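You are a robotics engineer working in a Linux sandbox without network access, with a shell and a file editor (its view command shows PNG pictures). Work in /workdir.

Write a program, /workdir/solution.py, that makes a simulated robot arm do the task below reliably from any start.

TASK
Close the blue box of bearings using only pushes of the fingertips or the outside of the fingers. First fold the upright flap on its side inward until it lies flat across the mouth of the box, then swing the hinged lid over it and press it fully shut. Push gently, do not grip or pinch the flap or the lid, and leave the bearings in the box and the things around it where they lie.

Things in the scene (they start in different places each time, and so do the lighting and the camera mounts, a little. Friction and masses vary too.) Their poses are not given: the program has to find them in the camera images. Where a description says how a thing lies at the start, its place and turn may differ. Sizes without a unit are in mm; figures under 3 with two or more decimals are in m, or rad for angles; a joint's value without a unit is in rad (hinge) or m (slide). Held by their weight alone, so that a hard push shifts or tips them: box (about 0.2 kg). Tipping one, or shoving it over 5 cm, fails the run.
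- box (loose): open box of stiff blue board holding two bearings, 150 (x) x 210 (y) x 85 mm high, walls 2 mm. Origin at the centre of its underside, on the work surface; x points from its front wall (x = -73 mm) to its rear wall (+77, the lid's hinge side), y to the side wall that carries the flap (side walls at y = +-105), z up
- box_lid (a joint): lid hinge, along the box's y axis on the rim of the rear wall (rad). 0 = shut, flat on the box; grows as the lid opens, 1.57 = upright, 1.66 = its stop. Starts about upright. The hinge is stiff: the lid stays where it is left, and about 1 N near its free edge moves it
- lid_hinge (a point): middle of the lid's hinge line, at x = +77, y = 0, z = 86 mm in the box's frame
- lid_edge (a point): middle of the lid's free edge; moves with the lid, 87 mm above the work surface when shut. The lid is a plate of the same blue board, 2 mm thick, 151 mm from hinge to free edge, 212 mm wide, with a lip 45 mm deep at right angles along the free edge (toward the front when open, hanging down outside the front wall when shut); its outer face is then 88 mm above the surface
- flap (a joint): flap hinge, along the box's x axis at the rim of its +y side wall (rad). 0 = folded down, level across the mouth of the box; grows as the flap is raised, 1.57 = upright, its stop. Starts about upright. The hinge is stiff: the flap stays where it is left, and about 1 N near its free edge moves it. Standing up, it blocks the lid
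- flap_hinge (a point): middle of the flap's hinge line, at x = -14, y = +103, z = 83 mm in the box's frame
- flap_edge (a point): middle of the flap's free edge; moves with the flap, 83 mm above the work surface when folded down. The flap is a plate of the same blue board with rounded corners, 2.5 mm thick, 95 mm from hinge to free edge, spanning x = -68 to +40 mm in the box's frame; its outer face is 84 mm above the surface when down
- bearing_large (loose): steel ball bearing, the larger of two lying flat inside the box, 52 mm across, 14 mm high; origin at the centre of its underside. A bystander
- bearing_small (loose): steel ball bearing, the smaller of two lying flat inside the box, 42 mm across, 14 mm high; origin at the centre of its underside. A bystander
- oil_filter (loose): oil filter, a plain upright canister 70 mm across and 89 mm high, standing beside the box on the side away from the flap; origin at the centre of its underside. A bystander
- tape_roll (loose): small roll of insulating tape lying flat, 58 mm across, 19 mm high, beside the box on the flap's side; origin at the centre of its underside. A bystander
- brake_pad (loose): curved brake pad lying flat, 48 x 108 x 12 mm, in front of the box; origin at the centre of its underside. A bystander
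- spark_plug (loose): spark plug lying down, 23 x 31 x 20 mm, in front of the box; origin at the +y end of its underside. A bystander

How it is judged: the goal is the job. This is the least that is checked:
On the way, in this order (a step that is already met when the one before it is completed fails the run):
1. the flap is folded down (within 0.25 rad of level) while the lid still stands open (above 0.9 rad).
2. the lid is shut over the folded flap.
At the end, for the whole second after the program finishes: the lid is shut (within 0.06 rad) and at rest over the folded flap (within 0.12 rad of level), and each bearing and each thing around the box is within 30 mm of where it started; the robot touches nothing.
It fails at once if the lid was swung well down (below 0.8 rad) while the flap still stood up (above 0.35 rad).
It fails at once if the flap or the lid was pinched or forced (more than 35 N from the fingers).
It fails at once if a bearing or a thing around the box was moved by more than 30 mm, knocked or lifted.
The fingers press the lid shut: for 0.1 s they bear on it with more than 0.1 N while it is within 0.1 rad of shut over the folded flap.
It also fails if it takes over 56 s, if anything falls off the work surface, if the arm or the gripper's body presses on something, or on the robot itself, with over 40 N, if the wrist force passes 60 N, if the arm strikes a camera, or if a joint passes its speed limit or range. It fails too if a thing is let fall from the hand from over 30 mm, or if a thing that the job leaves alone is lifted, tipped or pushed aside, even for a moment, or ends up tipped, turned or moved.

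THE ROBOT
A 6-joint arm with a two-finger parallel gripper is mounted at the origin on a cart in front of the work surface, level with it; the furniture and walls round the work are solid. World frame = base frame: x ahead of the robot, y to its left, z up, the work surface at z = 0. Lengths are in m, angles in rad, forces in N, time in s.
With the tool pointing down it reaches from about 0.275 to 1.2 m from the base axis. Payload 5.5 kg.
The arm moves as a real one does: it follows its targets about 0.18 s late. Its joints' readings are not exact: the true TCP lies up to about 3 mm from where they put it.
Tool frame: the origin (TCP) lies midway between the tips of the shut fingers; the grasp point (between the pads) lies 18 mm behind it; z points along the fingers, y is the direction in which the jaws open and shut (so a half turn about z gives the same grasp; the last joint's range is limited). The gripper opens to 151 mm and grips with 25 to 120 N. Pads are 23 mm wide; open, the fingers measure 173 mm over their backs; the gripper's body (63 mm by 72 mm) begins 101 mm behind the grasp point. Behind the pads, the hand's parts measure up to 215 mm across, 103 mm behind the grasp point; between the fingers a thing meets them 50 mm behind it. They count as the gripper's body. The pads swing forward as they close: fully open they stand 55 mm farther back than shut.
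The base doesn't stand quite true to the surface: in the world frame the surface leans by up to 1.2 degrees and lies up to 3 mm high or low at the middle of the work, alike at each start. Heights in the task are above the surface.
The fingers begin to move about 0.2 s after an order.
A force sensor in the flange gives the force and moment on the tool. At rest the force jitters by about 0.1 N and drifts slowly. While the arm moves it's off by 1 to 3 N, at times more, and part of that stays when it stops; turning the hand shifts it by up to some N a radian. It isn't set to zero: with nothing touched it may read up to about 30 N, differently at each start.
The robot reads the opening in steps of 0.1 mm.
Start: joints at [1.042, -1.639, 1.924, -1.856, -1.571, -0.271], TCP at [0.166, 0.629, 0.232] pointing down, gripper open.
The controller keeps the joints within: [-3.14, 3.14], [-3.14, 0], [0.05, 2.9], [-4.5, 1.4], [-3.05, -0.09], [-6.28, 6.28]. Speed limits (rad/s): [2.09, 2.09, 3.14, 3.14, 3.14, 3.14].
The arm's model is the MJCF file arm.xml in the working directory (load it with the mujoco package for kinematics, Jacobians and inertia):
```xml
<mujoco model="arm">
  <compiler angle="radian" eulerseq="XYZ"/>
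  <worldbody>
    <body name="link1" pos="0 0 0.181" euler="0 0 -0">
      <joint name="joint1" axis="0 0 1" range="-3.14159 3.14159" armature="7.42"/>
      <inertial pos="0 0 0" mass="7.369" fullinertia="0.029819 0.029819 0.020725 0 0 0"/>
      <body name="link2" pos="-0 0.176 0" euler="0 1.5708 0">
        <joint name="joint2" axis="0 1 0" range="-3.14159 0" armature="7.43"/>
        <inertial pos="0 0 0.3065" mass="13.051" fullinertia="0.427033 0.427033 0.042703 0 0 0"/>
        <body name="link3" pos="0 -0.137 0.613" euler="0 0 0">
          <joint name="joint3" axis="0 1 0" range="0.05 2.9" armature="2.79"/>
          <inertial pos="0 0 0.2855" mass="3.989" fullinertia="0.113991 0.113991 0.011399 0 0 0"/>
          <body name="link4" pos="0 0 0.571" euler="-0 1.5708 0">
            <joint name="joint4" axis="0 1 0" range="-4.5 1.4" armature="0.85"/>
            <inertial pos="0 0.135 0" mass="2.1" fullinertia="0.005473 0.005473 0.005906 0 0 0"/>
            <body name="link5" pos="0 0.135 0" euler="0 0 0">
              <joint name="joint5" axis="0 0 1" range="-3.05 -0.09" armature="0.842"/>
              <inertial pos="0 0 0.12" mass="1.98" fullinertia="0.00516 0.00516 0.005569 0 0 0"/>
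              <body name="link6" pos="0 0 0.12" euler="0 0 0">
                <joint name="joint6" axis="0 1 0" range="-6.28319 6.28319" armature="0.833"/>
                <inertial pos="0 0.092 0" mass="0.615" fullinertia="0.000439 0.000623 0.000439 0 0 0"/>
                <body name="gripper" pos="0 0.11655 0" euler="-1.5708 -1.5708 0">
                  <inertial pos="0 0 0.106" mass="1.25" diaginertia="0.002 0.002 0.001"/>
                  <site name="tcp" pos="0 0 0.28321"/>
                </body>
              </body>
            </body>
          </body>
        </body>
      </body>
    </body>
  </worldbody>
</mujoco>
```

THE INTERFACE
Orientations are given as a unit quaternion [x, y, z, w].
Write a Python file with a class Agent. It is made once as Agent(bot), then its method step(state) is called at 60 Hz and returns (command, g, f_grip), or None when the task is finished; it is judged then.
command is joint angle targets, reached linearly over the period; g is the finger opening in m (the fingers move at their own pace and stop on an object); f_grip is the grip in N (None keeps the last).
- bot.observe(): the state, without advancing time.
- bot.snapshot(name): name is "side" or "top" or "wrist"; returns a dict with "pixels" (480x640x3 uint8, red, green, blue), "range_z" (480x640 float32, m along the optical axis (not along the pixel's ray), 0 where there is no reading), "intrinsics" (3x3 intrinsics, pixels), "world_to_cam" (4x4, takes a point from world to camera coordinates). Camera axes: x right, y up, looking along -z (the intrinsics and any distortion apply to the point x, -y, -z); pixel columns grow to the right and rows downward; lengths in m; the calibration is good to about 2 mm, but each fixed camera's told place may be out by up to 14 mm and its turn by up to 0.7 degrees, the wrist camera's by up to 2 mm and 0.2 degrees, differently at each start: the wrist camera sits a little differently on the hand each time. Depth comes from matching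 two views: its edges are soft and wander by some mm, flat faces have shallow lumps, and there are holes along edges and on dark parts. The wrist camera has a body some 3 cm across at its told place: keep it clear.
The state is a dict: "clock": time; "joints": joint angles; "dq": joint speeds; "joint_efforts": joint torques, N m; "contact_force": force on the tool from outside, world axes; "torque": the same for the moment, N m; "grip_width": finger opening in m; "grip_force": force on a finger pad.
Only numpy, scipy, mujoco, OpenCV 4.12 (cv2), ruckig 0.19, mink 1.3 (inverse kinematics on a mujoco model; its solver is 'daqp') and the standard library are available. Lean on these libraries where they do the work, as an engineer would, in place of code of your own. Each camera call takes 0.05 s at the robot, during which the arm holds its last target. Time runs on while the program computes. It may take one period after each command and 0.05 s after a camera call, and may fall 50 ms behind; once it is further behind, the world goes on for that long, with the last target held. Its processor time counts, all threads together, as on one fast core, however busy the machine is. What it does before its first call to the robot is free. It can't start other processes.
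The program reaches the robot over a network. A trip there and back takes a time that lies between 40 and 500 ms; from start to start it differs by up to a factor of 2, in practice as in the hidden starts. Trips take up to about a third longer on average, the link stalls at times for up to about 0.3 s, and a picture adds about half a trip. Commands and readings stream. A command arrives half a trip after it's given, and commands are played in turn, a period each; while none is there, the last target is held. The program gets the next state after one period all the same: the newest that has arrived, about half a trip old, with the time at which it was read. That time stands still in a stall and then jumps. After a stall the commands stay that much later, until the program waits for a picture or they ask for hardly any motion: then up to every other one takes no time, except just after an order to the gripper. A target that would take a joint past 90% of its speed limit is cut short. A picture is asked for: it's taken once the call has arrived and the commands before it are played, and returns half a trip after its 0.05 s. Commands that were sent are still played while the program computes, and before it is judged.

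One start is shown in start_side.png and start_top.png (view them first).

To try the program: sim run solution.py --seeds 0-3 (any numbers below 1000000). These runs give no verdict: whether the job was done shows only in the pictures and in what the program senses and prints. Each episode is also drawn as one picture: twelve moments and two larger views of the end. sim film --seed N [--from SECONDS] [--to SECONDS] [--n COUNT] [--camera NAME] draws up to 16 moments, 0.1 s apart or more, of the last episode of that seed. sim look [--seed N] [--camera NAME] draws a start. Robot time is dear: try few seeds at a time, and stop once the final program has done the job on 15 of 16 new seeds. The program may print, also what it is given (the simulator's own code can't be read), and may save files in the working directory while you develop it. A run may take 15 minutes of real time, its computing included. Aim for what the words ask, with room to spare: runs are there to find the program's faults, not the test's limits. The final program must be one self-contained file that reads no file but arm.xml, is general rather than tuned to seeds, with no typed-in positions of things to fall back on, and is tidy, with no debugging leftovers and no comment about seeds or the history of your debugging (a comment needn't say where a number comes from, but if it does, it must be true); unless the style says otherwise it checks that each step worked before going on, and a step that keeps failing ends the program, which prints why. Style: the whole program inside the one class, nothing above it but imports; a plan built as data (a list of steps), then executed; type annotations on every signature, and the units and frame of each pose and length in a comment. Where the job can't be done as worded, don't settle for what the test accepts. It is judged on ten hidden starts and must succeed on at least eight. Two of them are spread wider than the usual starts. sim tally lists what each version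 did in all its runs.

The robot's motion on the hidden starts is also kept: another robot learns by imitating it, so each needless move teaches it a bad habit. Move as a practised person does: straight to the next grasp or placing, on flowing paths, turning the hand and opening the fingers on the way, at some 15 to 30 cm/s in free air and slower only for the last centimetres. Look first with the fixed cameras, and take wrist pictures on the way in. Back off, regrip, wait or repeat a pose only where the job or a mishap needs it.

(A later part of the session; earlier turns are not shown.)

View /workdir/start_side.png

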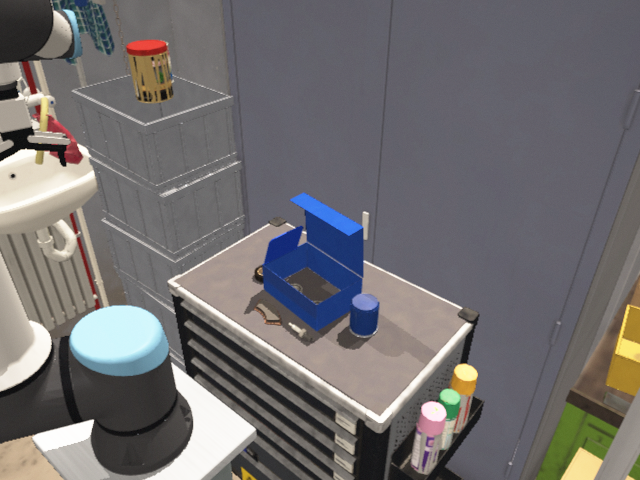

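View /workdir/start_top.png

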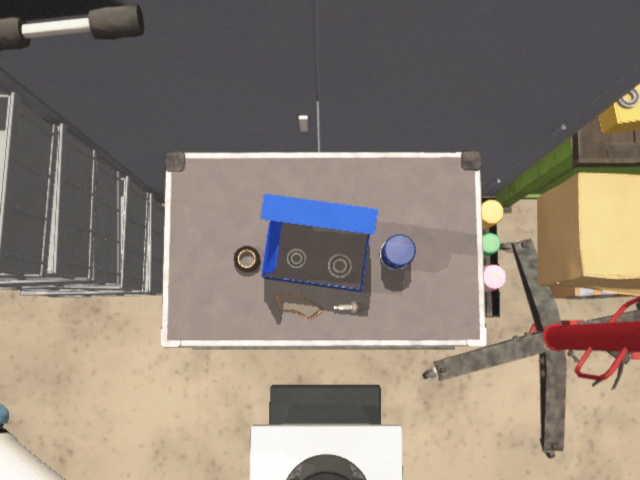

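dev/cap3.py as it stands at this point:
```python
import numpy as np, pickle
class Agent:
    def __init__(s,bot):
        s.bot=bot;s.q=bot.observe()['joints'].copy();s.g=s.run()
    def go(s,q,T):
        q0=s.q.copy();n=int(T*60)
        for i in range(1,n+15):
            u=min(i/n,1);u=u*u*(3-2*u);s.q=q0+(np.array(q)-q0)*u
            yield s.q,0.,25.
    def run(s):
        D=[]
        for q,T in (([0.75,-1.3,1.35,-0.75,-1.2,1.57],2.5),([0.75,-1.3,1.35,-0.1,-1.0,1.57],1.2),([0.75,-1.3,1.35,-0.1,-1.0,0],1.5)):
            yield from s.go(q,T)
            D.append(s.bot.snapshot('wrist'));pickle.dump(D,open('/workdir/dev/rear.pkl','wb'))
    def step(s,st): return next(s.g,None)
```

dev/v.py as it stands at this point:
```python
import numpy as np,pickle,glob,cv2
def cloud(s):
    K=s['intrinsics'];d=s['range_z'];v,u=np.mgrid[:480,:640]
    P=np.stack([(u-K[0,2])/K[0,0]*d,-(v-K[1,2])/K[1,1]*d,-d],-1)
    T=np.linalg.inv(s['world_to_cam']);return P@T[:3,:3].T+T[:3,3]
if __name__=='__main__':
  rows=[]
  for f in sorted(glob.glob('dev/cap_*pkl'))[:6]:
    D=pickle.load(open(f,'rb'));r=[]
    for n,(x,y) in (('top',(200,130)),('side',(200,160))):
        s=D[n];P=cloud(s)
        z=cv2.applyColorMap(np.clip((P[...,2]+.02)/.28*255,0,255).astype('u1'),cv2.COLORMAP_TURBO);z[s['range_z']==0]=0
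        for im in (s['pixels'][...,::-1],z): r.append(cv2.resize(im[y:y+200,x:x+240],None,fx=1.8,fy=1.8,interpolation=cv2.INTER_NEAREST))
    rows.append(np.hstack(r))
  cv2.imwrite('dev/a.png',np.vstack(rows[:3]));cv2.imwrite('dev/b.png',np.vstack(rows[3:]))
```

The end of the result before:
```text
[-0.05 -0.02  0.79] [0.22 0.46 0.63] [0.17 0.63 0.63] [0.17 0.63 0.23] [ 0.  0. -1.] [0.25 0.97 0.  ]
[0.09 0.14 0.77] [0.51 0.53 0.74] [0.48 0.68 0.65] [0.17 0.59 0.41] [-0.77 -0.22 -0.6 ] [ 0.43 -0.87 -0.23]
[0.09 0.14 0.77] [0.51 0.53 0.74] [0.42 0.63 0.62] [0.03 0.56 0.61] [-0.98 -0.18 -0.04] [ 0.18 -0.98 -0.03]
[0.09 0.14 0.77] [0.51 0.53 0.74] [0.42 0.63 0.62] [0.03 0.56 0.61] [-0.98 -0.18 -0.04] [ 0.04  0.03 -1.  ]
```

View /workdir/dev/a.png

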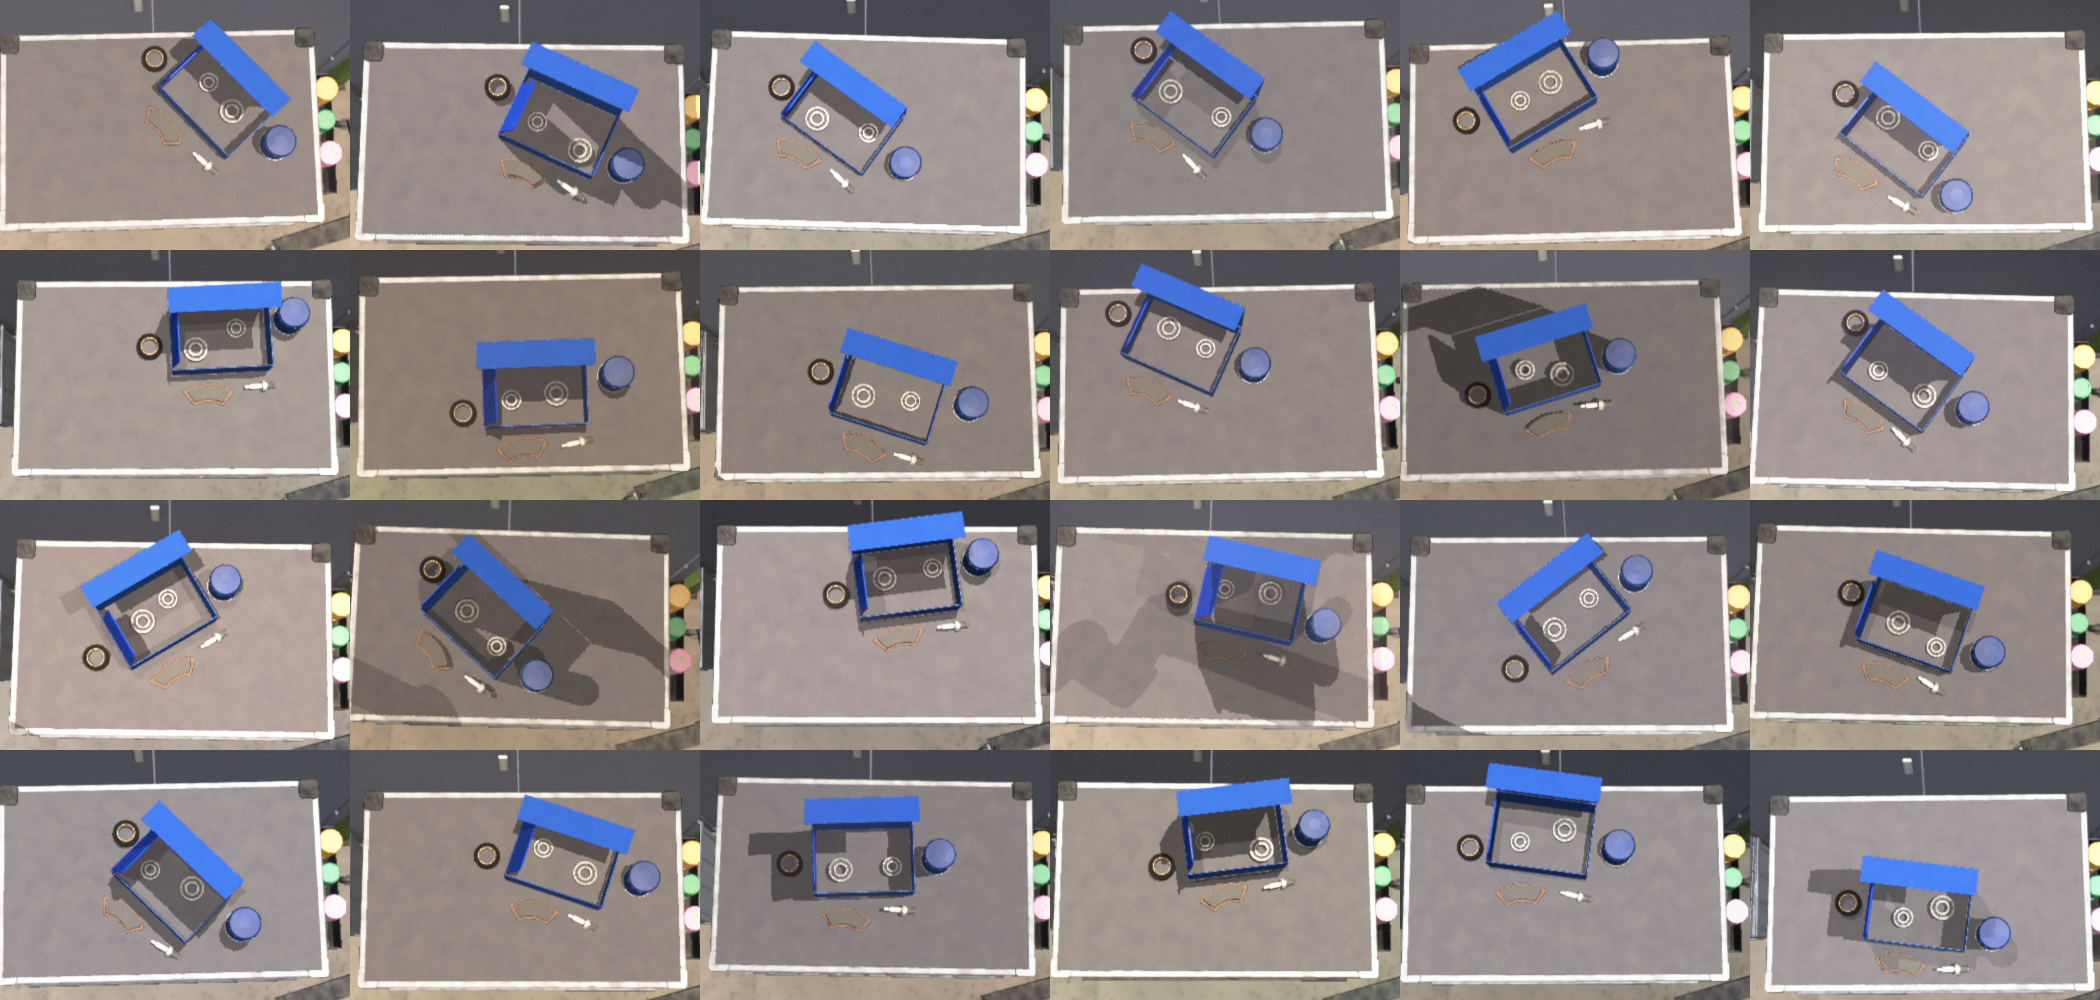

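```bash
cd /workdir; sim run dev/cap3.py --seeds 3; cat > dev/v3.py <<'E'
import sys;sys.path.insert(0,'dev')
from v import *
D=pickle.load(open('dev/rear.pkl','rb'))
top=np.hstack([s['pixels'][...,::-1] for s in D])
P=np.vstack([cloud(s)[s['range_z']>.3] for s in D])
ims=[]
for lo,hi in((.2,.5),(.5,.75),(.75,1.1)):
    im=np.zeros((640,640,3),'u1')
    for i in range(0,640,40): im[i,::4]=90;im[::4,i]=90
    Q=P[(P[:,2]>lo)&(P[:,2]<hi)]
    u=((.8-Q[:,1])*400).astype(int);v=((.4-Q[:,0])*400).astype(int);k=(u>=0)&(u<640)&(v>=0)&(v<640)
    im[v[k],u[k]]=cv2.applyColorMap(((Q[k,2]-lo)/(hi-lo)*255).astype('u1')[:,None],cv2.COLORMAP_TURBO)[:,0]
    cv2.circle(im,(320,160),30,(255,255,255));ims.append(im)
cv2.imwrite('dev/a.png',np.vstack([top,np.hstack(ims)]))
E
python dev/v3.py
```

View /workdir/dev/a.png

```text
seed 3: ran (7.67 s)
  peaks (forces smoothed over 0.04 s; joint_speed as a share of its limit): {'wrist_N': 0.68, 'joint_speed': 0.49}
seed 3 drawn, picture: /workdir/pics/film_9_3.png
1 run
```

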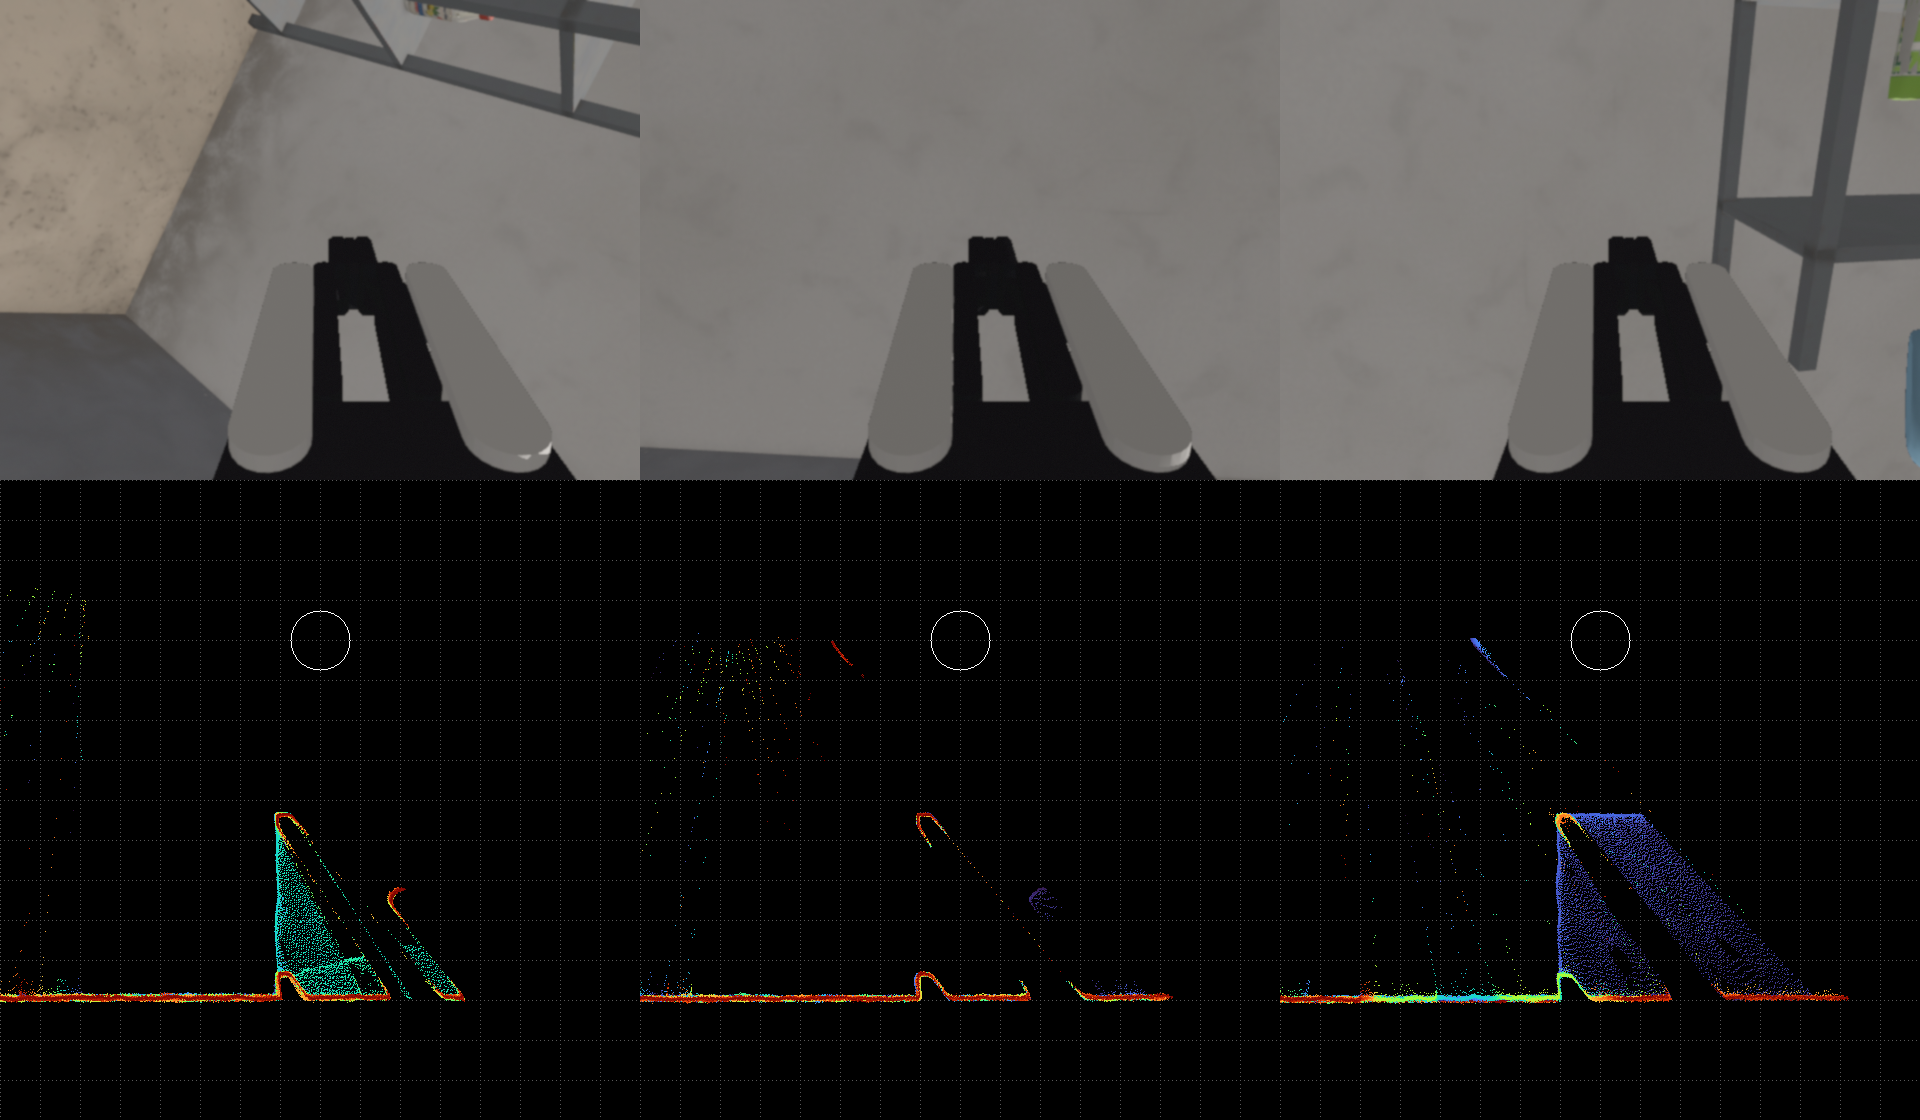

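```bash
cd /workdir; cat > dev/e3.py <<'E'
import sys;sys.path.insert(0,'dev')
from v import *
np.set_printoptions(precision=3,suppress=True,linewidth=150)
for f in sorted(glob.glob('dev/cap_*pkl')):
    D=pickle.load(open(f,'rb'))
    for n in('top','side'):
        P=cloud(D[n]);px=D[n]['pixels'].astype(int);ok=D[n]['range_z']>0
        w=np.median(P[ok&(abs(P[...,1])<.3)&(P[...,2]>.3)&(P[...,0]>.7)][:,0])
        k=ok&(P[...,0]>.6)&(P[...,0]<w-.03)&(P[...,2]>.4)&(abs(P[...,1])<.45)
        s=ok&(P[...,0]>.75)&(px.min(2)>110)&(P[...,2]>.04)&(abs(P[...,1])<.1)&(P[...,2]<.4)
        print(n,round(w,3),'lamp',np.percentile(P[k],[2,98],axis=0).ravel() if k.sum()>9 else'','switch',np.percentile(P[s]-[w,0,0],[2,98],axis=0).ravel() if s.sum()>5 else '')
        h=cv2.cvtColor(D[n]['pixels'],cv2.COLOR_RGB2HSV)
        b=ok&(h[...,1]>110)&(h[...,0]>90)&(h[...,0]<135)&(P[...,0]>.35)&(abs(P[...,1])<.35)&(P[...,2]>.1)
        print('    hsv',np.percentile(h[b],[2,50,98],axis=0).T.ravel(), 'wall',np.median(h[ok&(P[...,0]>.76)&(P[...,2]>.3)],axis=0))
E
python dev/e3.py
```

```text
top 0.787 lamp [0.682 0.209 0.686 0.727 0.357 0.767] switch [-0.011  0.024  0.048 -0.003  0.042  0.138]
    hsv [110. 111. 114. 173. 179. 202. 146. 228. 230.] wall [120.  25.  90.]
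side 0.791 lamp  switch [-0.028 -0.098  0.046  0.009  0.098  0.246]
    hsv [108. 111. 114. 181. 190. 207. 121. 127. 250.] wall [120.  29. 119.]
top 0.774 lamp [0.679 0.225 0.672 0.723 0.37  0.741] switch [-0.005  0.053  0.044  0.001  0.07   0.131]
    hsv [110.   110.   113.   170.34 175.   199.66 102.   210.   214.  ] wall [140.   9.  79.]
side 0.79 lamp  switch [-0.014  0.01   0.042  0.001  0.043  0.114]
    hsv [109. 111. 112. 187. 193. 202. 126. 135. 236.] wall [126.  20. 112.]
top 0.796 lamp [0.695 0.218 0.698 0.736 0.36  0.769] switch [-0.014  0.038  0.107  0.004  0.057  0.131]
    hsv [110.   110.   111.   170.   175.   179.   134.28 232.   235.  ] wall [126.  17.  78.]
side 0.791 lamp  switch [-0.009 -0.097  0.059  0.01   0.094  0.395]
    hsv [105.   111.   114.   162.84 190.   215.   135.   190.   254.  ] wall [118.  31. 150.]
top 0.794 lamp [0.693 0.213 0.689 0.739 0.368 0.755] switch [-0.007  0.01   0.042  0.016  0.052  0.129]
    hsv [110. 111. 113. 172. 177. 189. 110. 221. 223.] wall [120.  19.  96.]
side 0.78 lamp  switch [-0.013 -0.097  0.059  0.007  0.096  0.395]
    hsv [107. 111. 114. 178. 190. 214. 140. 173. 252.] wall [117.  32. 138.]
top 0.783 lamp [0.683 0.214 0.669 0.733 0.362 0.758] switch [-0.004  0.032  0.097  0.001  0.05   0.125]
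    hsv [109.   109.   113.   160.96 172.   204.   111.   242.   244.  ] wall [135.  14.  70.]
side 0.782 lamp  switch [-0.027  0.031  0.105  0.002  0.06   0.131]
    hsv [108. 111. 115. 181. 191. 221.  65.  89. 247.] wall [130.  22.  82.]
top 0.776 lamp [0.686 0.216 0.661 0.734 0.349 0.777] switch [-0.008  0.037  0.045 -0.001  0.055  0.121]
    hsv [108. 109. 110. 161. 172. 176. 241. 248. 249.] wall [120.  19.  81.]
side 0.787 lamp  switch [-0.026 -0.098  0.061  0.008  0.097  0.312]
    hsv [107. 112. 115. 174. 182. 198. 114. 120. 252.] wall [120.  27. 119.]
```

```bash
cd /workdir; cat > solution.py <<'E'
from collections import deque
from typing import Any, Generator, Optional

import cv2
import mink
import mujoco
import numpy as np
from scipy.interpolate import BSpline
from scipy.optimize import least_squares
from scipy.spatial import cKDTree
from scipy.spatial.transform import Rotation


class Agent:
    """Folds the flap of the blue box and shuts its lid, pushing with the shut fingertips.

    Lengths are in m, angles in rad, forces in N and times in s. The frames are:
      world  the robot's base frame;
      box    origin under the box's centre, x toward the lid's hinge, y toward the flap, z up;
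      plate  of the flap or the lid: 'along' from the hinge to the free edge, 'out' of the outer face.
    A waypoint is a row [x, y, z, lean_x, lean_y, heading, speed], all in the world frame: the TCP (m),
    the level part of the unit vector from the TCP to the wrist, the bearing of the tool's x axis (rad)
    and the greatest TCP speed (m/s).
    """

    PERIOD = 1 / 60  # s
    GRIP = 25.0  # N, holds the empty fingers shut
    ATTEMPTS = 3  # for each step of the plan

    # Hinged plates, box frame, m: a point of the hinge line, the direction to the free edge when shut,
    # the length from hinge to free edge, and how far from the hinge a push begins and ends. Sliding
    # toward the hinge lets the fingers' friction hold the light box down.
    PLATES = {
        "flap": {"hinge": (-0.014, 0.103, 0.083), "shut": (0, -1, 0), "length": 0.095, "push": (0.080, 0.062)},
        "lid": {"hinge": (0.077, 0.0, 0.087), "shut": (-1, 0, 0), "length": 0.151, "push": (0.135, 0.110)},
    }
    BOARD = 0.002  # m, thickness
    LIP = 0.045  # m, depth of the lid's lip
    LOOK_HEIGHT = 0.262  # m, box frame: the TCP is just higher than the open lid

    TIP = np.array([0.0115, 0.011])  # m, tool frame: half size in x and y of the shut fingertips
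    HAND_HALF = 0.032  # m, tool frame: half size in x of the gripper's body
    WRIST = 0.40  # m, tool frame: from the TCP back to the centre of the wrist
    # Spheres to keep clear of furniture, tool frame, m: distance behind the TCP, radius with margin.
    SPHERES = np.array([[0.15, 0.065], [0.28, 0.085], [WRIST, 0.135]])
    # m, world: a wrist nearer the base axis than this swings the elbow back into the furniture behind
    # the robot, which no fixed camera sees.
    WRIST_RADIUS = 0.43

    FREE_SPEED = 0.28  # m/s
    PUSH_SPEED = 0.15  # m/s
    TOUCH_SPEED = 0.08  # m/s, on meeting a plate
    PRESS_SPEED = 0.015  # m/s, over the last millimetres
    ACCELERATION = 0.6  # m/s^2
    TURN_RATE = 1.3  # rad/s, of the hand
    PRESS_ZONE = 0.006  # m, plate frame: the press runs from this far above shut to as far below
    PRESS_FORCE = 3.0  # N, the rise in force that ends a press
    BUMP_FORCE = 12.0  # N, the change in force that ends any other move

    def __init__(self, bot: Any) -> None:
        self.bot = bot
        self.arm = mink.Configuration(mujoco.MjModel.from_xml_path("arm.xml"))
        self.tcp_task = mink.FrameTask("tcp", "site", position_cost=1.0, orientation_cost=0.5)
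        self.limits = [mink.ConfigurationLimit(self.arm.model)]
        self.state = bot.observe()
        self.arm.update(self.state["joints"])
        self.forces: deque = deque([self.state["contact_force"]], maxlen=12)  # N, world: latest readings

        tcp = self.arm.get_transform_frame_to_world("tcp", "site").as_matrix()
        # The waypoint last commanded.
        self.here = np.r_[tcp[:3, 3], -tcp[:2, 2], np.arctan2(tcp[1, 0], tcp[0, 0]), self.FREE_SPEED]
        self.box: Optional[np.ndarray] = None  # 4x4, box frame to world, m
        self.angle = {"flap": np.pi / 2, "lid": np.pi / 2}  # rad, as last seen
        self.furniture: Optional[cKDTree] = None  # m, world: points that stand higher than the box
        self.wall = np.inf  # m, world x of the wall behind the work

        # A step follows its routes in turn, looks, and is done once each hinge is within its range (rad).
        self.plan = [
            {"name": "find the box", "routes": [], "look": self.look_from_afar, "goal": {}},
            {"name": "approach the flap", "routes": [self.route_to_box], "look": self.look_from_wrist,
             "goal": {"lid": (1.0, 1.8)}},
            {"name": "fold the flap", "routes": [self.route_fold_flap, self.route_off_flap],
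             "look": self.look_from_wrist, "goal": {"flap": (-0.2, 0.09), "lid": (1.0, 1.8)}},
            {"name": "shut the lid", "routes": [self.route_shut_lid, self.route_off_lid],
             "look": self.look_from_wrist, "goal": {"lid": (-0.1, 0.04)}},
        ]
        self.commands = self.execute()

    def step(self, state: dict) -> Optional[tuple[np.ndarray, float, float]]:
        self.state = state
        self.forces.append(state["contact_force"])
        joints = next(self.commands, None)
        return None if joints is None else (joints, 0.0, self.GRIP)

    # ------------------------------------------------------------------ execution

    def execute(self) -> Generator[np.ndarray, None, None]:
        """Runs the plan, yielding joint targets (rad), one for each period."""
        for step in self.plan:
            for _ in range(self.ATTEMPTS):
                for route in step["routes"]:
                    yield from self.follow(route())
                seen = any(step["look"]() for _ in range(self.ATTEMPTS))
                fault = self.unmet(step["goal"]) if seen else "the box cannot be made out in the pictures"
                if not fault or not seen:
                    break
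                print(f"{step['name']}: {fault}")
            if fault:
                print(f"Giving up, could not {step['name']}: {fault}")
                return
        print("The box is shut.")

    def unmet(self, goal: dict[str, tuple[float, float]]) -> str:
        """Names the hinges that are outside their ranges (rad); empty if there are none."""
        return ", ".join(f"the {name} stands at {self.angle[name]:.2f} rad"
                         for name, (low, high) in goal.items() if not low <= self.angle[name] <= high)

    def follow(self, route: list[np.ndarray]) -> Generator[np.ndarray, None, None]:
        """Moves along the waypoints. Ends early when a press meets its stop or the hand bumps."""
        at_start = np.mean(self.forces, axis=0)  # N, world
        before_press = None  # N, world z
        for self.here in self.trajectory(np.array([self.here, *route])):
            yield self.solve_joints(self.here)
            force = np.mean(list(self.forces)[-3:], axis=0)
            if self.here[6] < 1.5 * self.PRESS_SPEED:
                if before_press is None:
                    before_press = np.mean(self.forces, axis=0)[2]
                if force[2] - before_press > self.PRESS_FORCE:
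                    return
            if np.linalg.norm(force - at_start) > self.BUMP_FORCE and self.here[2] <= route[-1][2] + 0.2:
                print("The hand met more resistance than expected.")
                return

    def trajectory(self, waypoints: np.ndarray) -> np.ndarray:
        """Rounds the waypoints into a smooth path from rest to rest, sampled once each period."""
        degree = min(3, len(waypoints) - 1)
        knots = np.r_[[0] * degree, np.linspace(0, 1, len(waypoints) - degree + 1), [1] * degree]
        path = BSpline(knots, waypoints, degree)(np.linspace(0, 1, 400))
        steps = np.diff(path, axis=0)
        length = np.maximum(np.linalg.norm(steps[:, :3], axis=1), 1e-7)  # m
        turn = np.maximum(np.linalg.norm(steps[:, 3:6], axis=1), 1e-7)  # rad
        bend = np.linalg.norm(np.diff(steps[:, :3] / length[:, None], axis=0), axis=1) + 1e-7  # rad
        limit = np.minimum.reduce([path[1:-1, 6], self.TURN_RATE * (length / turn)[1:],
                                   np.sqrt(self.ACCELERATION * length[1:] / bend)])
        squared = np.r_[0, limit, 0] ** 2
        gain = 2 * self.ACCELERATION * np.r_[0, np.cumsum(length)]  # of squared speed, along the path
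        squared = np.minimum(np.minimum.accumulate(squared - gain) + gain,
                             np.minimum.accumulate((squared + gain)[::-1])[::-1] - gain)
        speed = np.sqrt(np.maximum(squared, 0))
        times = np.r_[0, np.cumsum(2 * length / (speed[:-1] + speed[1:]))]
        ticks = np.arange(self.PERIOD, times[-1] + self.PERIOD, self.PERIOD)
        return np.column_stack([np.interp(ticks, times, column) for column in path.T])

    @staticmethod
    def tool_axes(lean: np.ndarray, heading: float) -> np.ndarray:
        """The tool's axes as columns in the world frame, for a waypoint's lean and heading (rad)."""
        z = -np.r_[lean, np.sqrt(1 - lean @ lean)]
        y = np.cross(z, [np.cos(heading), np.sin(heading), 0])
        y /= np.linalg.norm(y)
        return np.column_stack([np.cross(y, z), y, z])

    def solve_joints(self, waypoint: np.ndarray) -> np.ndarray:
        """The joint angles (rad) that put the tool at the waypoint."""
        turn = mink.SO3.from_matrix(self.tool_axes(waypoint[3:5], waypoint[5]))
        self.tcp_task.set_target(mink.SE3.from_rotation_and_translation(turn, waypoint[:3]))
        for _ in range(2):
            change = mink.solve_ik(self.arm, [self.tcp_task], 1.0, "daqp", damping=1e-6, limits=self.limits)
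            self.arm.integrate_inplace(change, 1.0)
        return self.arm.q.copy()

    # ------------------------------------------------------------------ routes

    def route_to_box(self) -> list[np.ndarray]:
        """To above the outside of the flap, bowed toward the base as far as the furniture requires."""
        over_flap = np.array([self.flap_push_x(), 0.125, self.LOOK_HEIGHT])  # m, box frame
        goal = self.waypoint(over_flap, self.choose_lean(over_flap, True), self.FREE_SPEED)
        middle = (self.here + goal) / 2
        middle[2] = goal[2]
        share = np.linspace(0, 1, 30)[:, None]
        for _ in range(10):
            curve = BSpline([0, 0, 0, 1, 1, 1], np.array([self.here, middle, goal]), 2)(share[:20, 0])
            if self.furniture.query(curve[:, :3] + [0, 0, 0.1])[0].min() > 0.13:  # m, round the hand
                break
            middle[:2] *= 0.96
        return [middle, goal]

    def route_fold_flap(self) -> list[np.ndarray]:
        """Down the outside of the flap, then round its hinge until it lies flat."""
        return self.stroke("flap", np.array([self.flap_push_x(), *self.PLATES["flap"]["hinge"][1:]]), 0.012)

    def route_off_flap(self) -> list[np.ndarray]:
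        """Up in front of the lid's lip, to where the wrist camera sees the whole box."""
        top = np.array([self.flap_push_x(), 0.015, self.LOOK_HEIGHT])  # m, box frame
        goal = self.waypoint(top, self.choose_lean(top, True), self.FREE_SPEED)
        return [np.r_[self.here[:2], self.here[2] + 0.07, self.here[3:6], self.FREE_SPEED], goal]

    def route_shut_lid(self) -> list[np.ndarray]:
        """Over the lid's free edge, down behind it, then round its hinge until it is shut."""
        lid = self.PLATES["lid"]
        along, out = self.plate_axes("lid", self.angle["lid"])
        edge = lid["hinge"] + lid["length"] * along  # m, box frame
        room = self.wall - self.to_world(edge)[0] - 2 * self.TIP[0]  # m, beside the fingers at the wall
        stroke = self.stroke("lid", np.array(lid["hinge"]), float(np.clip(room / 2, 0.006, 0.014)))
        if (self.to_box(self.here[:3]) - edge) @ out > 0:
            return stroke
        over_lip = [edge + 0.028 * along + offset * out for offset in (-self.LIP, 0.0)]  # m, box frame
        return [self.waypoint(point, (self.here[3:5] * (1 - share) + stroke[0][3:5] * share), self.FREE_SPEED)
                for point, share in zip(over_lip, (0.5, 0.9))] + stroke

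    def route_off_lid(self) -> list[np.ndarray]:
        """Straight up, clear of the lid."""
        return [np.r_[self.here[:2], self.here[2] + 0.09, self.here[3:6], self.FREE_SPEED]]

    def stroke(self, name: str, hinge: np.ndarray, gap: float) -> list[np.ndarray]:
        """Waypoints that pass a plate's free edge `gap` (m) outside it, swing it down and press it.

        They lie in the plane through `hinge` (m, box frame) that is square to the hinge line.
        """
        plate, start = self.PLATES[name], max(self.angle[name], 0.2)
        first, last = plate["push"]
        leans = [self.choose_lean(hinge + radius * self.plate_axes(name, angle)[0], name == "flap")
                 for radius, angle in ((first, start), (last, 0.0))]

        def fingertip(angle: float, radius: float, clear: float, speed: float) -> np.ndarray:
            """With the plate at `angle`, the tips `radius` along it and `clear` off it (m, plate frame)."""
            along, out = self.plate_axes(name, angle)
            lean = leans[1] + (leans[0] - leans[1]) * angle / start
            tip_axes = self.tool_axes(lean, self.heading())[:, :2]
            corner = self.TIP @ np.abs(self.box[:3, :3] @ out @ tip_axes)
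            return self.waypoint(hinge + radius * along + (self.BOARD / 2 + corner + clear) * out, lean, speed)

        route = [fingertip(start, plate["length"] + 0.028, gap + 0.002, self.FREE_SPEED),
                 fingertip(start, plate["length"], gap + 0.002, self.PUSH_SPEED),
                 fingertip(start, first, gap, self.TOUCH_SPEED),
                 fingertip(start, first, 0.0, self.TOUCH_SPEED)]
        for share in np.linspace(1, 0, 2 + int(start / 0.18))[1:-1]:
            route.append(fingertip(start * share, last + (first - last) * share, 0.0, self.PUSH_SPEED))
        return route + [fingertip(0.0, last, self.PRESS_ZONE * share, self.PRESS_SPEED)
                        for share in (1.3, 0.7, 0.0, -1.0)]

    def flap_push_x(self) -> float:
        """Where to push the flap (m, box x): near its middle, but well in front of the lid's lip."""
        return float(np.clip(self.lip_edge()[0] - 0.05, -0.048, -0.022))

    def choose_lean(self, tcp: np.ndarray, before_lip: bool) -> np.ndarray:
        """A lean (world) for the TCP at `tcp` (m, box frame) that keeps hand, wrist and elbow clear."""
        point, rearward, lip = self.to_world(tcp), self.box[:2, 0], self.lip_edge()

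        def cost(lean: np.ndarray) -> np.ndarray:
            back = np.r_[lean, np.sqrt(1 - lean @ lean)]
            distance = self.furniture.query(point + self.SPHERES[:, :1] * back)[0]
            hand_x = tcp[0] + max(lip[2] - tcp[2], 0) * (lean @ rearward) + self.HAND_HALF  # m, box frame
            intrusion = np.r_[self.SPHERES[:, 1] - distance,
                              self.WRIST_RADIUS - np.linalg.norm(point[:2] + self.WRIST * lean),
                              2 * before_lip * (hand_x + 0.01 - lip[0])]
            return np.r_[lean + 0.12 * rearward, 20 * np.maximum(intrusion, 0)]

        return least_squares(cost, -0.12 * rearward, bounds=(-0.42, 0.42), xtol=1e-2, max_nfev=12).x

    def waypoint(self, tcp: np.ndarray, lean: np.ndarray, speed: float) -> np.ndarray:
        """The waypoint for the TCP at `tcp` (m, box frame), with `lean` (world) and `speed` (m/s)."""
        return np.r_[self.to_world(tcp), lean, self.heading(), speed]

    def heading(self) -> float:
        """Bearing (rad, world) of the tool's x axis: the wrist camera stays on the box's front side."""
        return np.arctan2(self.box[1, 0], self.box[0, 0]) + np.pi

    # ------------------------------------------------------------------ the box's geometry

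    def to_world(self, point: np.ndarray) -> np.ndarray:
        """From the box frame to the world, m."""
        return self.box[:3, :3] @ point + self.box[:3, 3]

    def to_box(self, point: np.ndarray) -> np.ndarray:
        """From the world to the box frame, m."""
        return (point - self.box[:3, 3]) @ self.box[:3, :3]

    def plate_axes(self, name: str, angle: float) -> tuple[np.ndarray, np.ndarray]:
        """A plate's 'along' and 'out' directions in the box frame, with its hinge at `angle` (rad)."""
        shut, up = np.array(self.PLATES[name]["shut"]), np.array([0, 0, 1])
        return np.cos(angle) * shut + np.sin(angle) * up, np.cos(angle) * up - np.sin(angle) * shut

    def lip_edge(self) -> np.ndarray:
        """Middle of the free edge of the lid's lip (m, box frame)."""
        along, out = self.plate_axes("lid", self.angle["lid"])
        return self.PLATES["lid"]["hinge"] + self.PLATES["lid"]["length"] * along - self.LIP * out

    def boards(self, flap: float, lid: float) -> tuple[np.ndarray, np.ndarray, np.ndarray]:
        """The box as rectangles (m, box frame): centres, axes (rows, the normal last) and half sizes."""
        x, y, z = np.eye(3)
        flap_along, flap_out = self.plate_axes("flap", flap)
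        lid_along, lid_out = self.plate_axes("lid", lid)
        flap_half, lid_half = self.PLATES["flap"]["length"] / 2, self.PLATES["lid"]["length"] / 2
        lid_middle = self.PLATES["lid"]["hinge"] + lid_half * lid_along
        rows = [((-0.072, 0, 0.0425), (y, z, x), (0.105, 0.0425, 0)),
                ((0.076, 0, 0.0425), (y, z, x), (0.105, 0.0425, 0)),
                ((0.002, -0.104, 0.0425), (x, z, y), (0.075, 0.0425, 0)),
                ((0.002, 0.104, 0.0425), (x, z, y), (0.075, 0.0425, 0)),
                (self.PLATES["flap"]["hinge"] + flap_half * flap_along, (x, flap_along, flap_out),
                 (0.054, flap_half, 0)),
                (lid_middle, (y, lid_along, lid_out), (0.106, lid_half, 0)),
                (lid_middle + lid_half * lid_along - self.LIP / 2 * lid_out, (y, lid_out, lid_along),
                 (0.106, self.LIP / 2, 0))]
        centres, axes, halves = (np.array(column) for column in zip(*rows))
        return centres, axes, halves

    # ------------------------------------------------------------------ perception

    def scan(self, camera: str) -> dict[str, np.ndarray]:
        """Takes a picture: its 'blue' and 'other' points and the camera's place, 'eye' (m, world)."""
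        shot = self.bot.snapshot(camera)
        depth, lens, pose = shot["range_z"], shot["intrinsics"], np.linalg.inv(shot["world_to_cam"])
        blue = cv2.inRange(cv2.cvtColor(shot["pixels"], cv2.COLOR_RGB2HSV), (100, 130, 25), (125, 255, 255))
        kernel = np.ones((3, 3), np.uint8)
        smooth = cv2.morphologyEx(depth, cv2.MORPH_GRADIENT, kernel) < 0.03 * depth
        usable = smooth & (depth > 0.26)  # m: anything nearer is the hand

        def points(mask: np.ndarray, stride: int) -> np.ndarray:
            rows, columns = (stride * index for index in np.nonzero((mask & usable)[::stride, ::stride]))
            rays = np.column_stack([(columns - lens[0, 2]) / lens[0, 0], (lens[1, 2] - rows) / lens[1, 1],
                                    -np.ones(len(rows))])
            return rays * depth[rows, columns, None] @ pose[:3, :3].T + pose[:3, 3]

        return {"blue": points(cv2.erode(blue, kernel) > 0, 2),
                "other": points(cv2.dilate(blue, kernel, iterations=3) == 0, 4), "eye": pose[:3, 3]}

    def look_from_afar(self) -> bool:
        """Finds the box and the furniture with the fixed cameras; says whether the box was seen."""
        top, side = self.scan("top"), self.scan("side")
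        ahead = self.here[0] + 0.18  # m, world x: the parked arm lies behind this
        self.furniture = cKDTree(top["other"][(top["other"][:, 0] > ahead) & (top["other"][:, 2] > 0.27)])

        # From above, the lip of the open lid is a blue strip, with the rest of the box in front of it.
        blue = top["blue"][(top["blue"][:, 0] > ahead) & (top["blue"][:, 2] > 0.02) & (top["blue"][:, 2] < 0.28)]
        lip = blue[blue[:, 2] > 0.2, :2]  # m, world
        if len(lip) < 40:
            return False
        lip = lip[np.linalg.norm(lip - np.median(lip, axis=0), axis=1) < 0.15]
        middle = lip.mean(axis=0)
        across = np.linalg.eigh(np.cov(lip.T))[1][:, 0]
        fits = []
        for rearward in (across, -across):
            guess = np.r_[middle - 0.05 * rearward, np.arctan2(rearward[1], rearward[0]), np.pi / 2, np.pi / 2]
            fits.append(self.fit_box([top, side], np.zeros(3), guess, [0.015], 300))
        return self.accept(*max(fits, key=lambda fit: fit[2]))

    def look_from_wrist(self) -> bool:
        """Measures the box, its hinges and the wall from close by; says whether the box was seen."""
        view = self.scan("wrist")
        other = view["other"]
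        table = other[(np.abs(other[:, 2]) < 0.025) & (np.linalg.norm(other - self.box[:3, 3], axis=1) < 0.25)]
        if len(table) < 100 or len(view["blue"]) < 300:
            return False
        terms, inliers = np.c_[table[:, :2], np.ones(len(table))], np.ones(len(table), bool)
        for tolerance in (0.008, 0.004, 0.002, 0.002):  # m
            surface = np.linalg.lstsq(terms[inliers], table[inliers, 2], rcond=None)[0]
            inliers = np.abs(terms @ surface - table[:, 2]) < tolerance
        wall = other[(other[:, 2] > 0.12) & (other[:, 0] > self.box[0, 3]), 0]
        if len(wall) > 200:
            self.wall = float(np.median(wall))
        guess = np.r_[self.box[:2, 3], self.heading() - np.pi, self.angle["flap"], self.angle["lid"]]
        return self.accept(*self.fit_box([view], surface, guess, [0.01, 0.002], 700))

    def accept(self, box: np.ndarray, angles: np.ndarray, support: float) -> bool:
        """Keeps a fit (see fit_box) if most of the blue points support it."""
        if support < 0.6:
            return False
        self.box, self.angle = box, {"flap": float(angles[0]), "lid": float(angles[1])}
        return True

    def fit_box(self, views: list[dict[str, np.ndarray]], surface: np.ndarray, guess: np.ndarray,
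                scales: list[float], count: int) -> tuple[np.ndarray, np.ndarray, float]:
        """Fits the boards to about `count` blue points of each view, at each scale of error (m) in turn.

        `surface` is the work surface z = a x + b y + c (m, world), and `guess` is [x, y (m, world), yaw,
        flap, lid (rad)]. Returns the box's pose (4x4, box to world), the flap's and the lid's angles
        and the share of the points that lie on the boards.
        """
        tilt = Rotation.from_rotvec([surface[1], -surface[0], 0]).as_matrix()
        clouds = []
        for view in views:
            blue = view["blue"]
            blue = blue[(np.linalg.norm(blue[:, :2] - guess[:2], axis=1) < 0.19) & (blue[:, 2] > 0.015)]
            clouds.append((blue[::max(1, len(blue) // count)], view["eye"]))

        def pose(values: np.ndarray) -> np.ndarray:
            cos, sin = np.cos(values[2]), np.sin(values[2])
            box = np.eye(4)
            box[:3, :3] = tilt @ [[cos, -sin, 0], [sin, cos, 0], [0, 0, 1]]
            box[:3, 3] = [values[0], values[1], surface @ [values[0], values[1], 1]]
            return box

        def distances(values: np.ndarray) -> np.ndarray:
            """From each point to the nearest face that is turned toward its camera, m."""
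            box, (centres, axes, halves) = pose(values), self.boards(*values[3:])
            centres, axes = centres @ box[:3, :3].T + box[:3, 3], axes @ box[:3, :3].T
            result = []
            for cloud, eye in clouds:
                facing = np.sign(np.sum((eye - centres) * axes[:, 2], axis=1, keepdims=True))
                faces = centres + self.BOARD / 2 * facing * axes[:, 2]
                local = axes @ cloud.T - axes @ faces[:, :, None]
                beyond = np.maximum(np.abs(local) - halves[:, :, None], 0)
                result.append(np.sqrt(np.sum(beyond ** 2, axis=1).min(axis=0)))
            return np.concatenate(result)

        def residuals(values: np.ndarray) -> np.ndarray:
            """The distances, and a weak pull toward the guess for whatever the pictures leave open."""
            return np.r_[distances(values), 0.1 * (values - guess)[:2], 0.002 * (values - guess)[2:]]

        values = guess.copy()
        for scale in scales:
            for hinge in (4, 3):
                trials = np.tile(values, (13, 1))
                trials[1:, hinge] = np.linspace(0, 1.65, 12)
                values = min(trials, key=lambda trial: np.minimum(distances(trial), 2 * scale).sum())
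            values = least_squares(residuals, values, loss="cauchy", f_scale=scale, x_scale=[1, 1, 10, 10, 10],
                                   ftol=1e-3, max_nfev=12).x
        return pose(values), values[3:], float(np.mean(distances(values) < 2 * scales[-1]))
E
cat > dev/off.py <<'E'
import sys;sys.path.insert(0,'.');sys.path.insert(0,'dev')
import os;os.environ['OMP_NUM_THREADS']='1';os.environ['OPENBLAS_NUM_THREADS']='1'
from solution import *
import pickle,glob,time
np.set_printoptions(precision=4,suppress=True,linewidth=170)
q0=np.array([1.042,-1.639,1.924,-1.856,-1.571,-0.271])
class B:
    def __init__(s,D): s.D=D
    def observe(s): return {'joints':q0,'contact_force':np.zeros(3)}
    def snapshot(s,n): return s.D[n]
def draw(a,s):
    im=s['pixels'][...,::-1].copy();K=s['intrinsics']
    for c,ax,h in zip(*a.boards(a.angle['flap'],a.angle['lid'])):
        P=np.array([a.to_world(c+i*h[0]*ax[0]+j*h[1]*ax[1]) for i,j in((1,1),(1,-1),(-1,-1),(-1,1))])
        C=(P@s['world_to_cam'][:3,:3].T+s['world_to_cam'][:3,3])*[1,-1,-1];u=C@K.T;u=u[:,:2]/u[:,2:]
        cv2.polylines(im,[(u*16).astype(np.int32)],True,(0,255,255),1,cv2.LINE_AA,4)
    return im
def rep(a): return f"{a.box[:3,3]} yaw {a.heading()-np.pi:.3f} flap {a.angle['flap']:.3f} lid {a.angle['lid']:.3f} n {a.box[:2,2]} wall {a.wall:.4f}"
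class A(Agent):
    def accept(s,b,an,sup): s.sup=sup;return super().accept(b,an,sup)
if __name__=='__main__':
  ims=[]
  for f in sorted(glob.glob('dev/cap_*pkl'))+glob.glob('dev/w_*'):
    D=pickle.load(open(f,'rb'));a=A(B(D));t=time.time();ok=a.look_from_afar();print(ok,round(time.time()-t,3),a.sup,rep(a))
    ims.append(draw(a,D['side']))
    for q,w,sd in D.get('w',[]):
        D['wrist']=w;t=time.time();ok=a.look_from_wrist();print(' w',ok,round(time.time()-t,3),a.sup,rep(a));ims.append(draw(a,w))
  cv2.imwrite('dev/a.png',np.vstack([np.hstack(ims[i:i+3]) for i in(0,3,6)]))
E
python dev/off.py
```

View /workdir/dev/a.png

```text
True 0.09 0.9668587896253602 [ 0.6253 -0.1294  0.    ] yaw 0.115 flap 1.252 lid 1.514 n [0. 0.] wall inf
True 0.065 0.9819548872180451 [0.549  0.0286 0.    ] yaw 0.723 flap 1.497 lid 1.503 n [0. 0.] wall inf
True 0.096 0.9514066496163683 [0.6132 0.0086 0.    ] yaw -0.525 flap 1.471 lid 1.670 n [0. 0.] wall inf
True 0.093 0.984029484029484 [ 0.5934 -0.0383  0.    ] yaw -0.797 flap 1.423 lid 1.600 n [0. 0.] wall inf
True 0.115 0.9672897196261683 [ 0.5391 -0.0234  0.    ] yaw -0.540 flap 1.172 lid 1.441 n [0. 0.] wall inf
True 0.139 0.9740566037735849 [ 0.5812 -0.055   0.    ] yaw -0.338 flap 1.450 lid 1.294 n [0. 0.] wall inf
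True 0.081 0.9514066496163683 [0.6132 0.0086 0.    ] yaw -0.525 flap 1.471 lid 1.670 n [0. 0.] wall inf
 w True 0.048 0.9536516853932584 [ 0.611  -0.0073 -0.0006] yaw -0.537 flap 1.417 lid 1.602 n [-0.0061 -0.0035] wall 0.7915
 w True 0.046 0.9346590909090909 [ 0.6112 -0.0075 -0.0008] yaw -0.535 flap 1.418 lid 1.600 n [-0.0059 -0.0029] wall 0.7912
```

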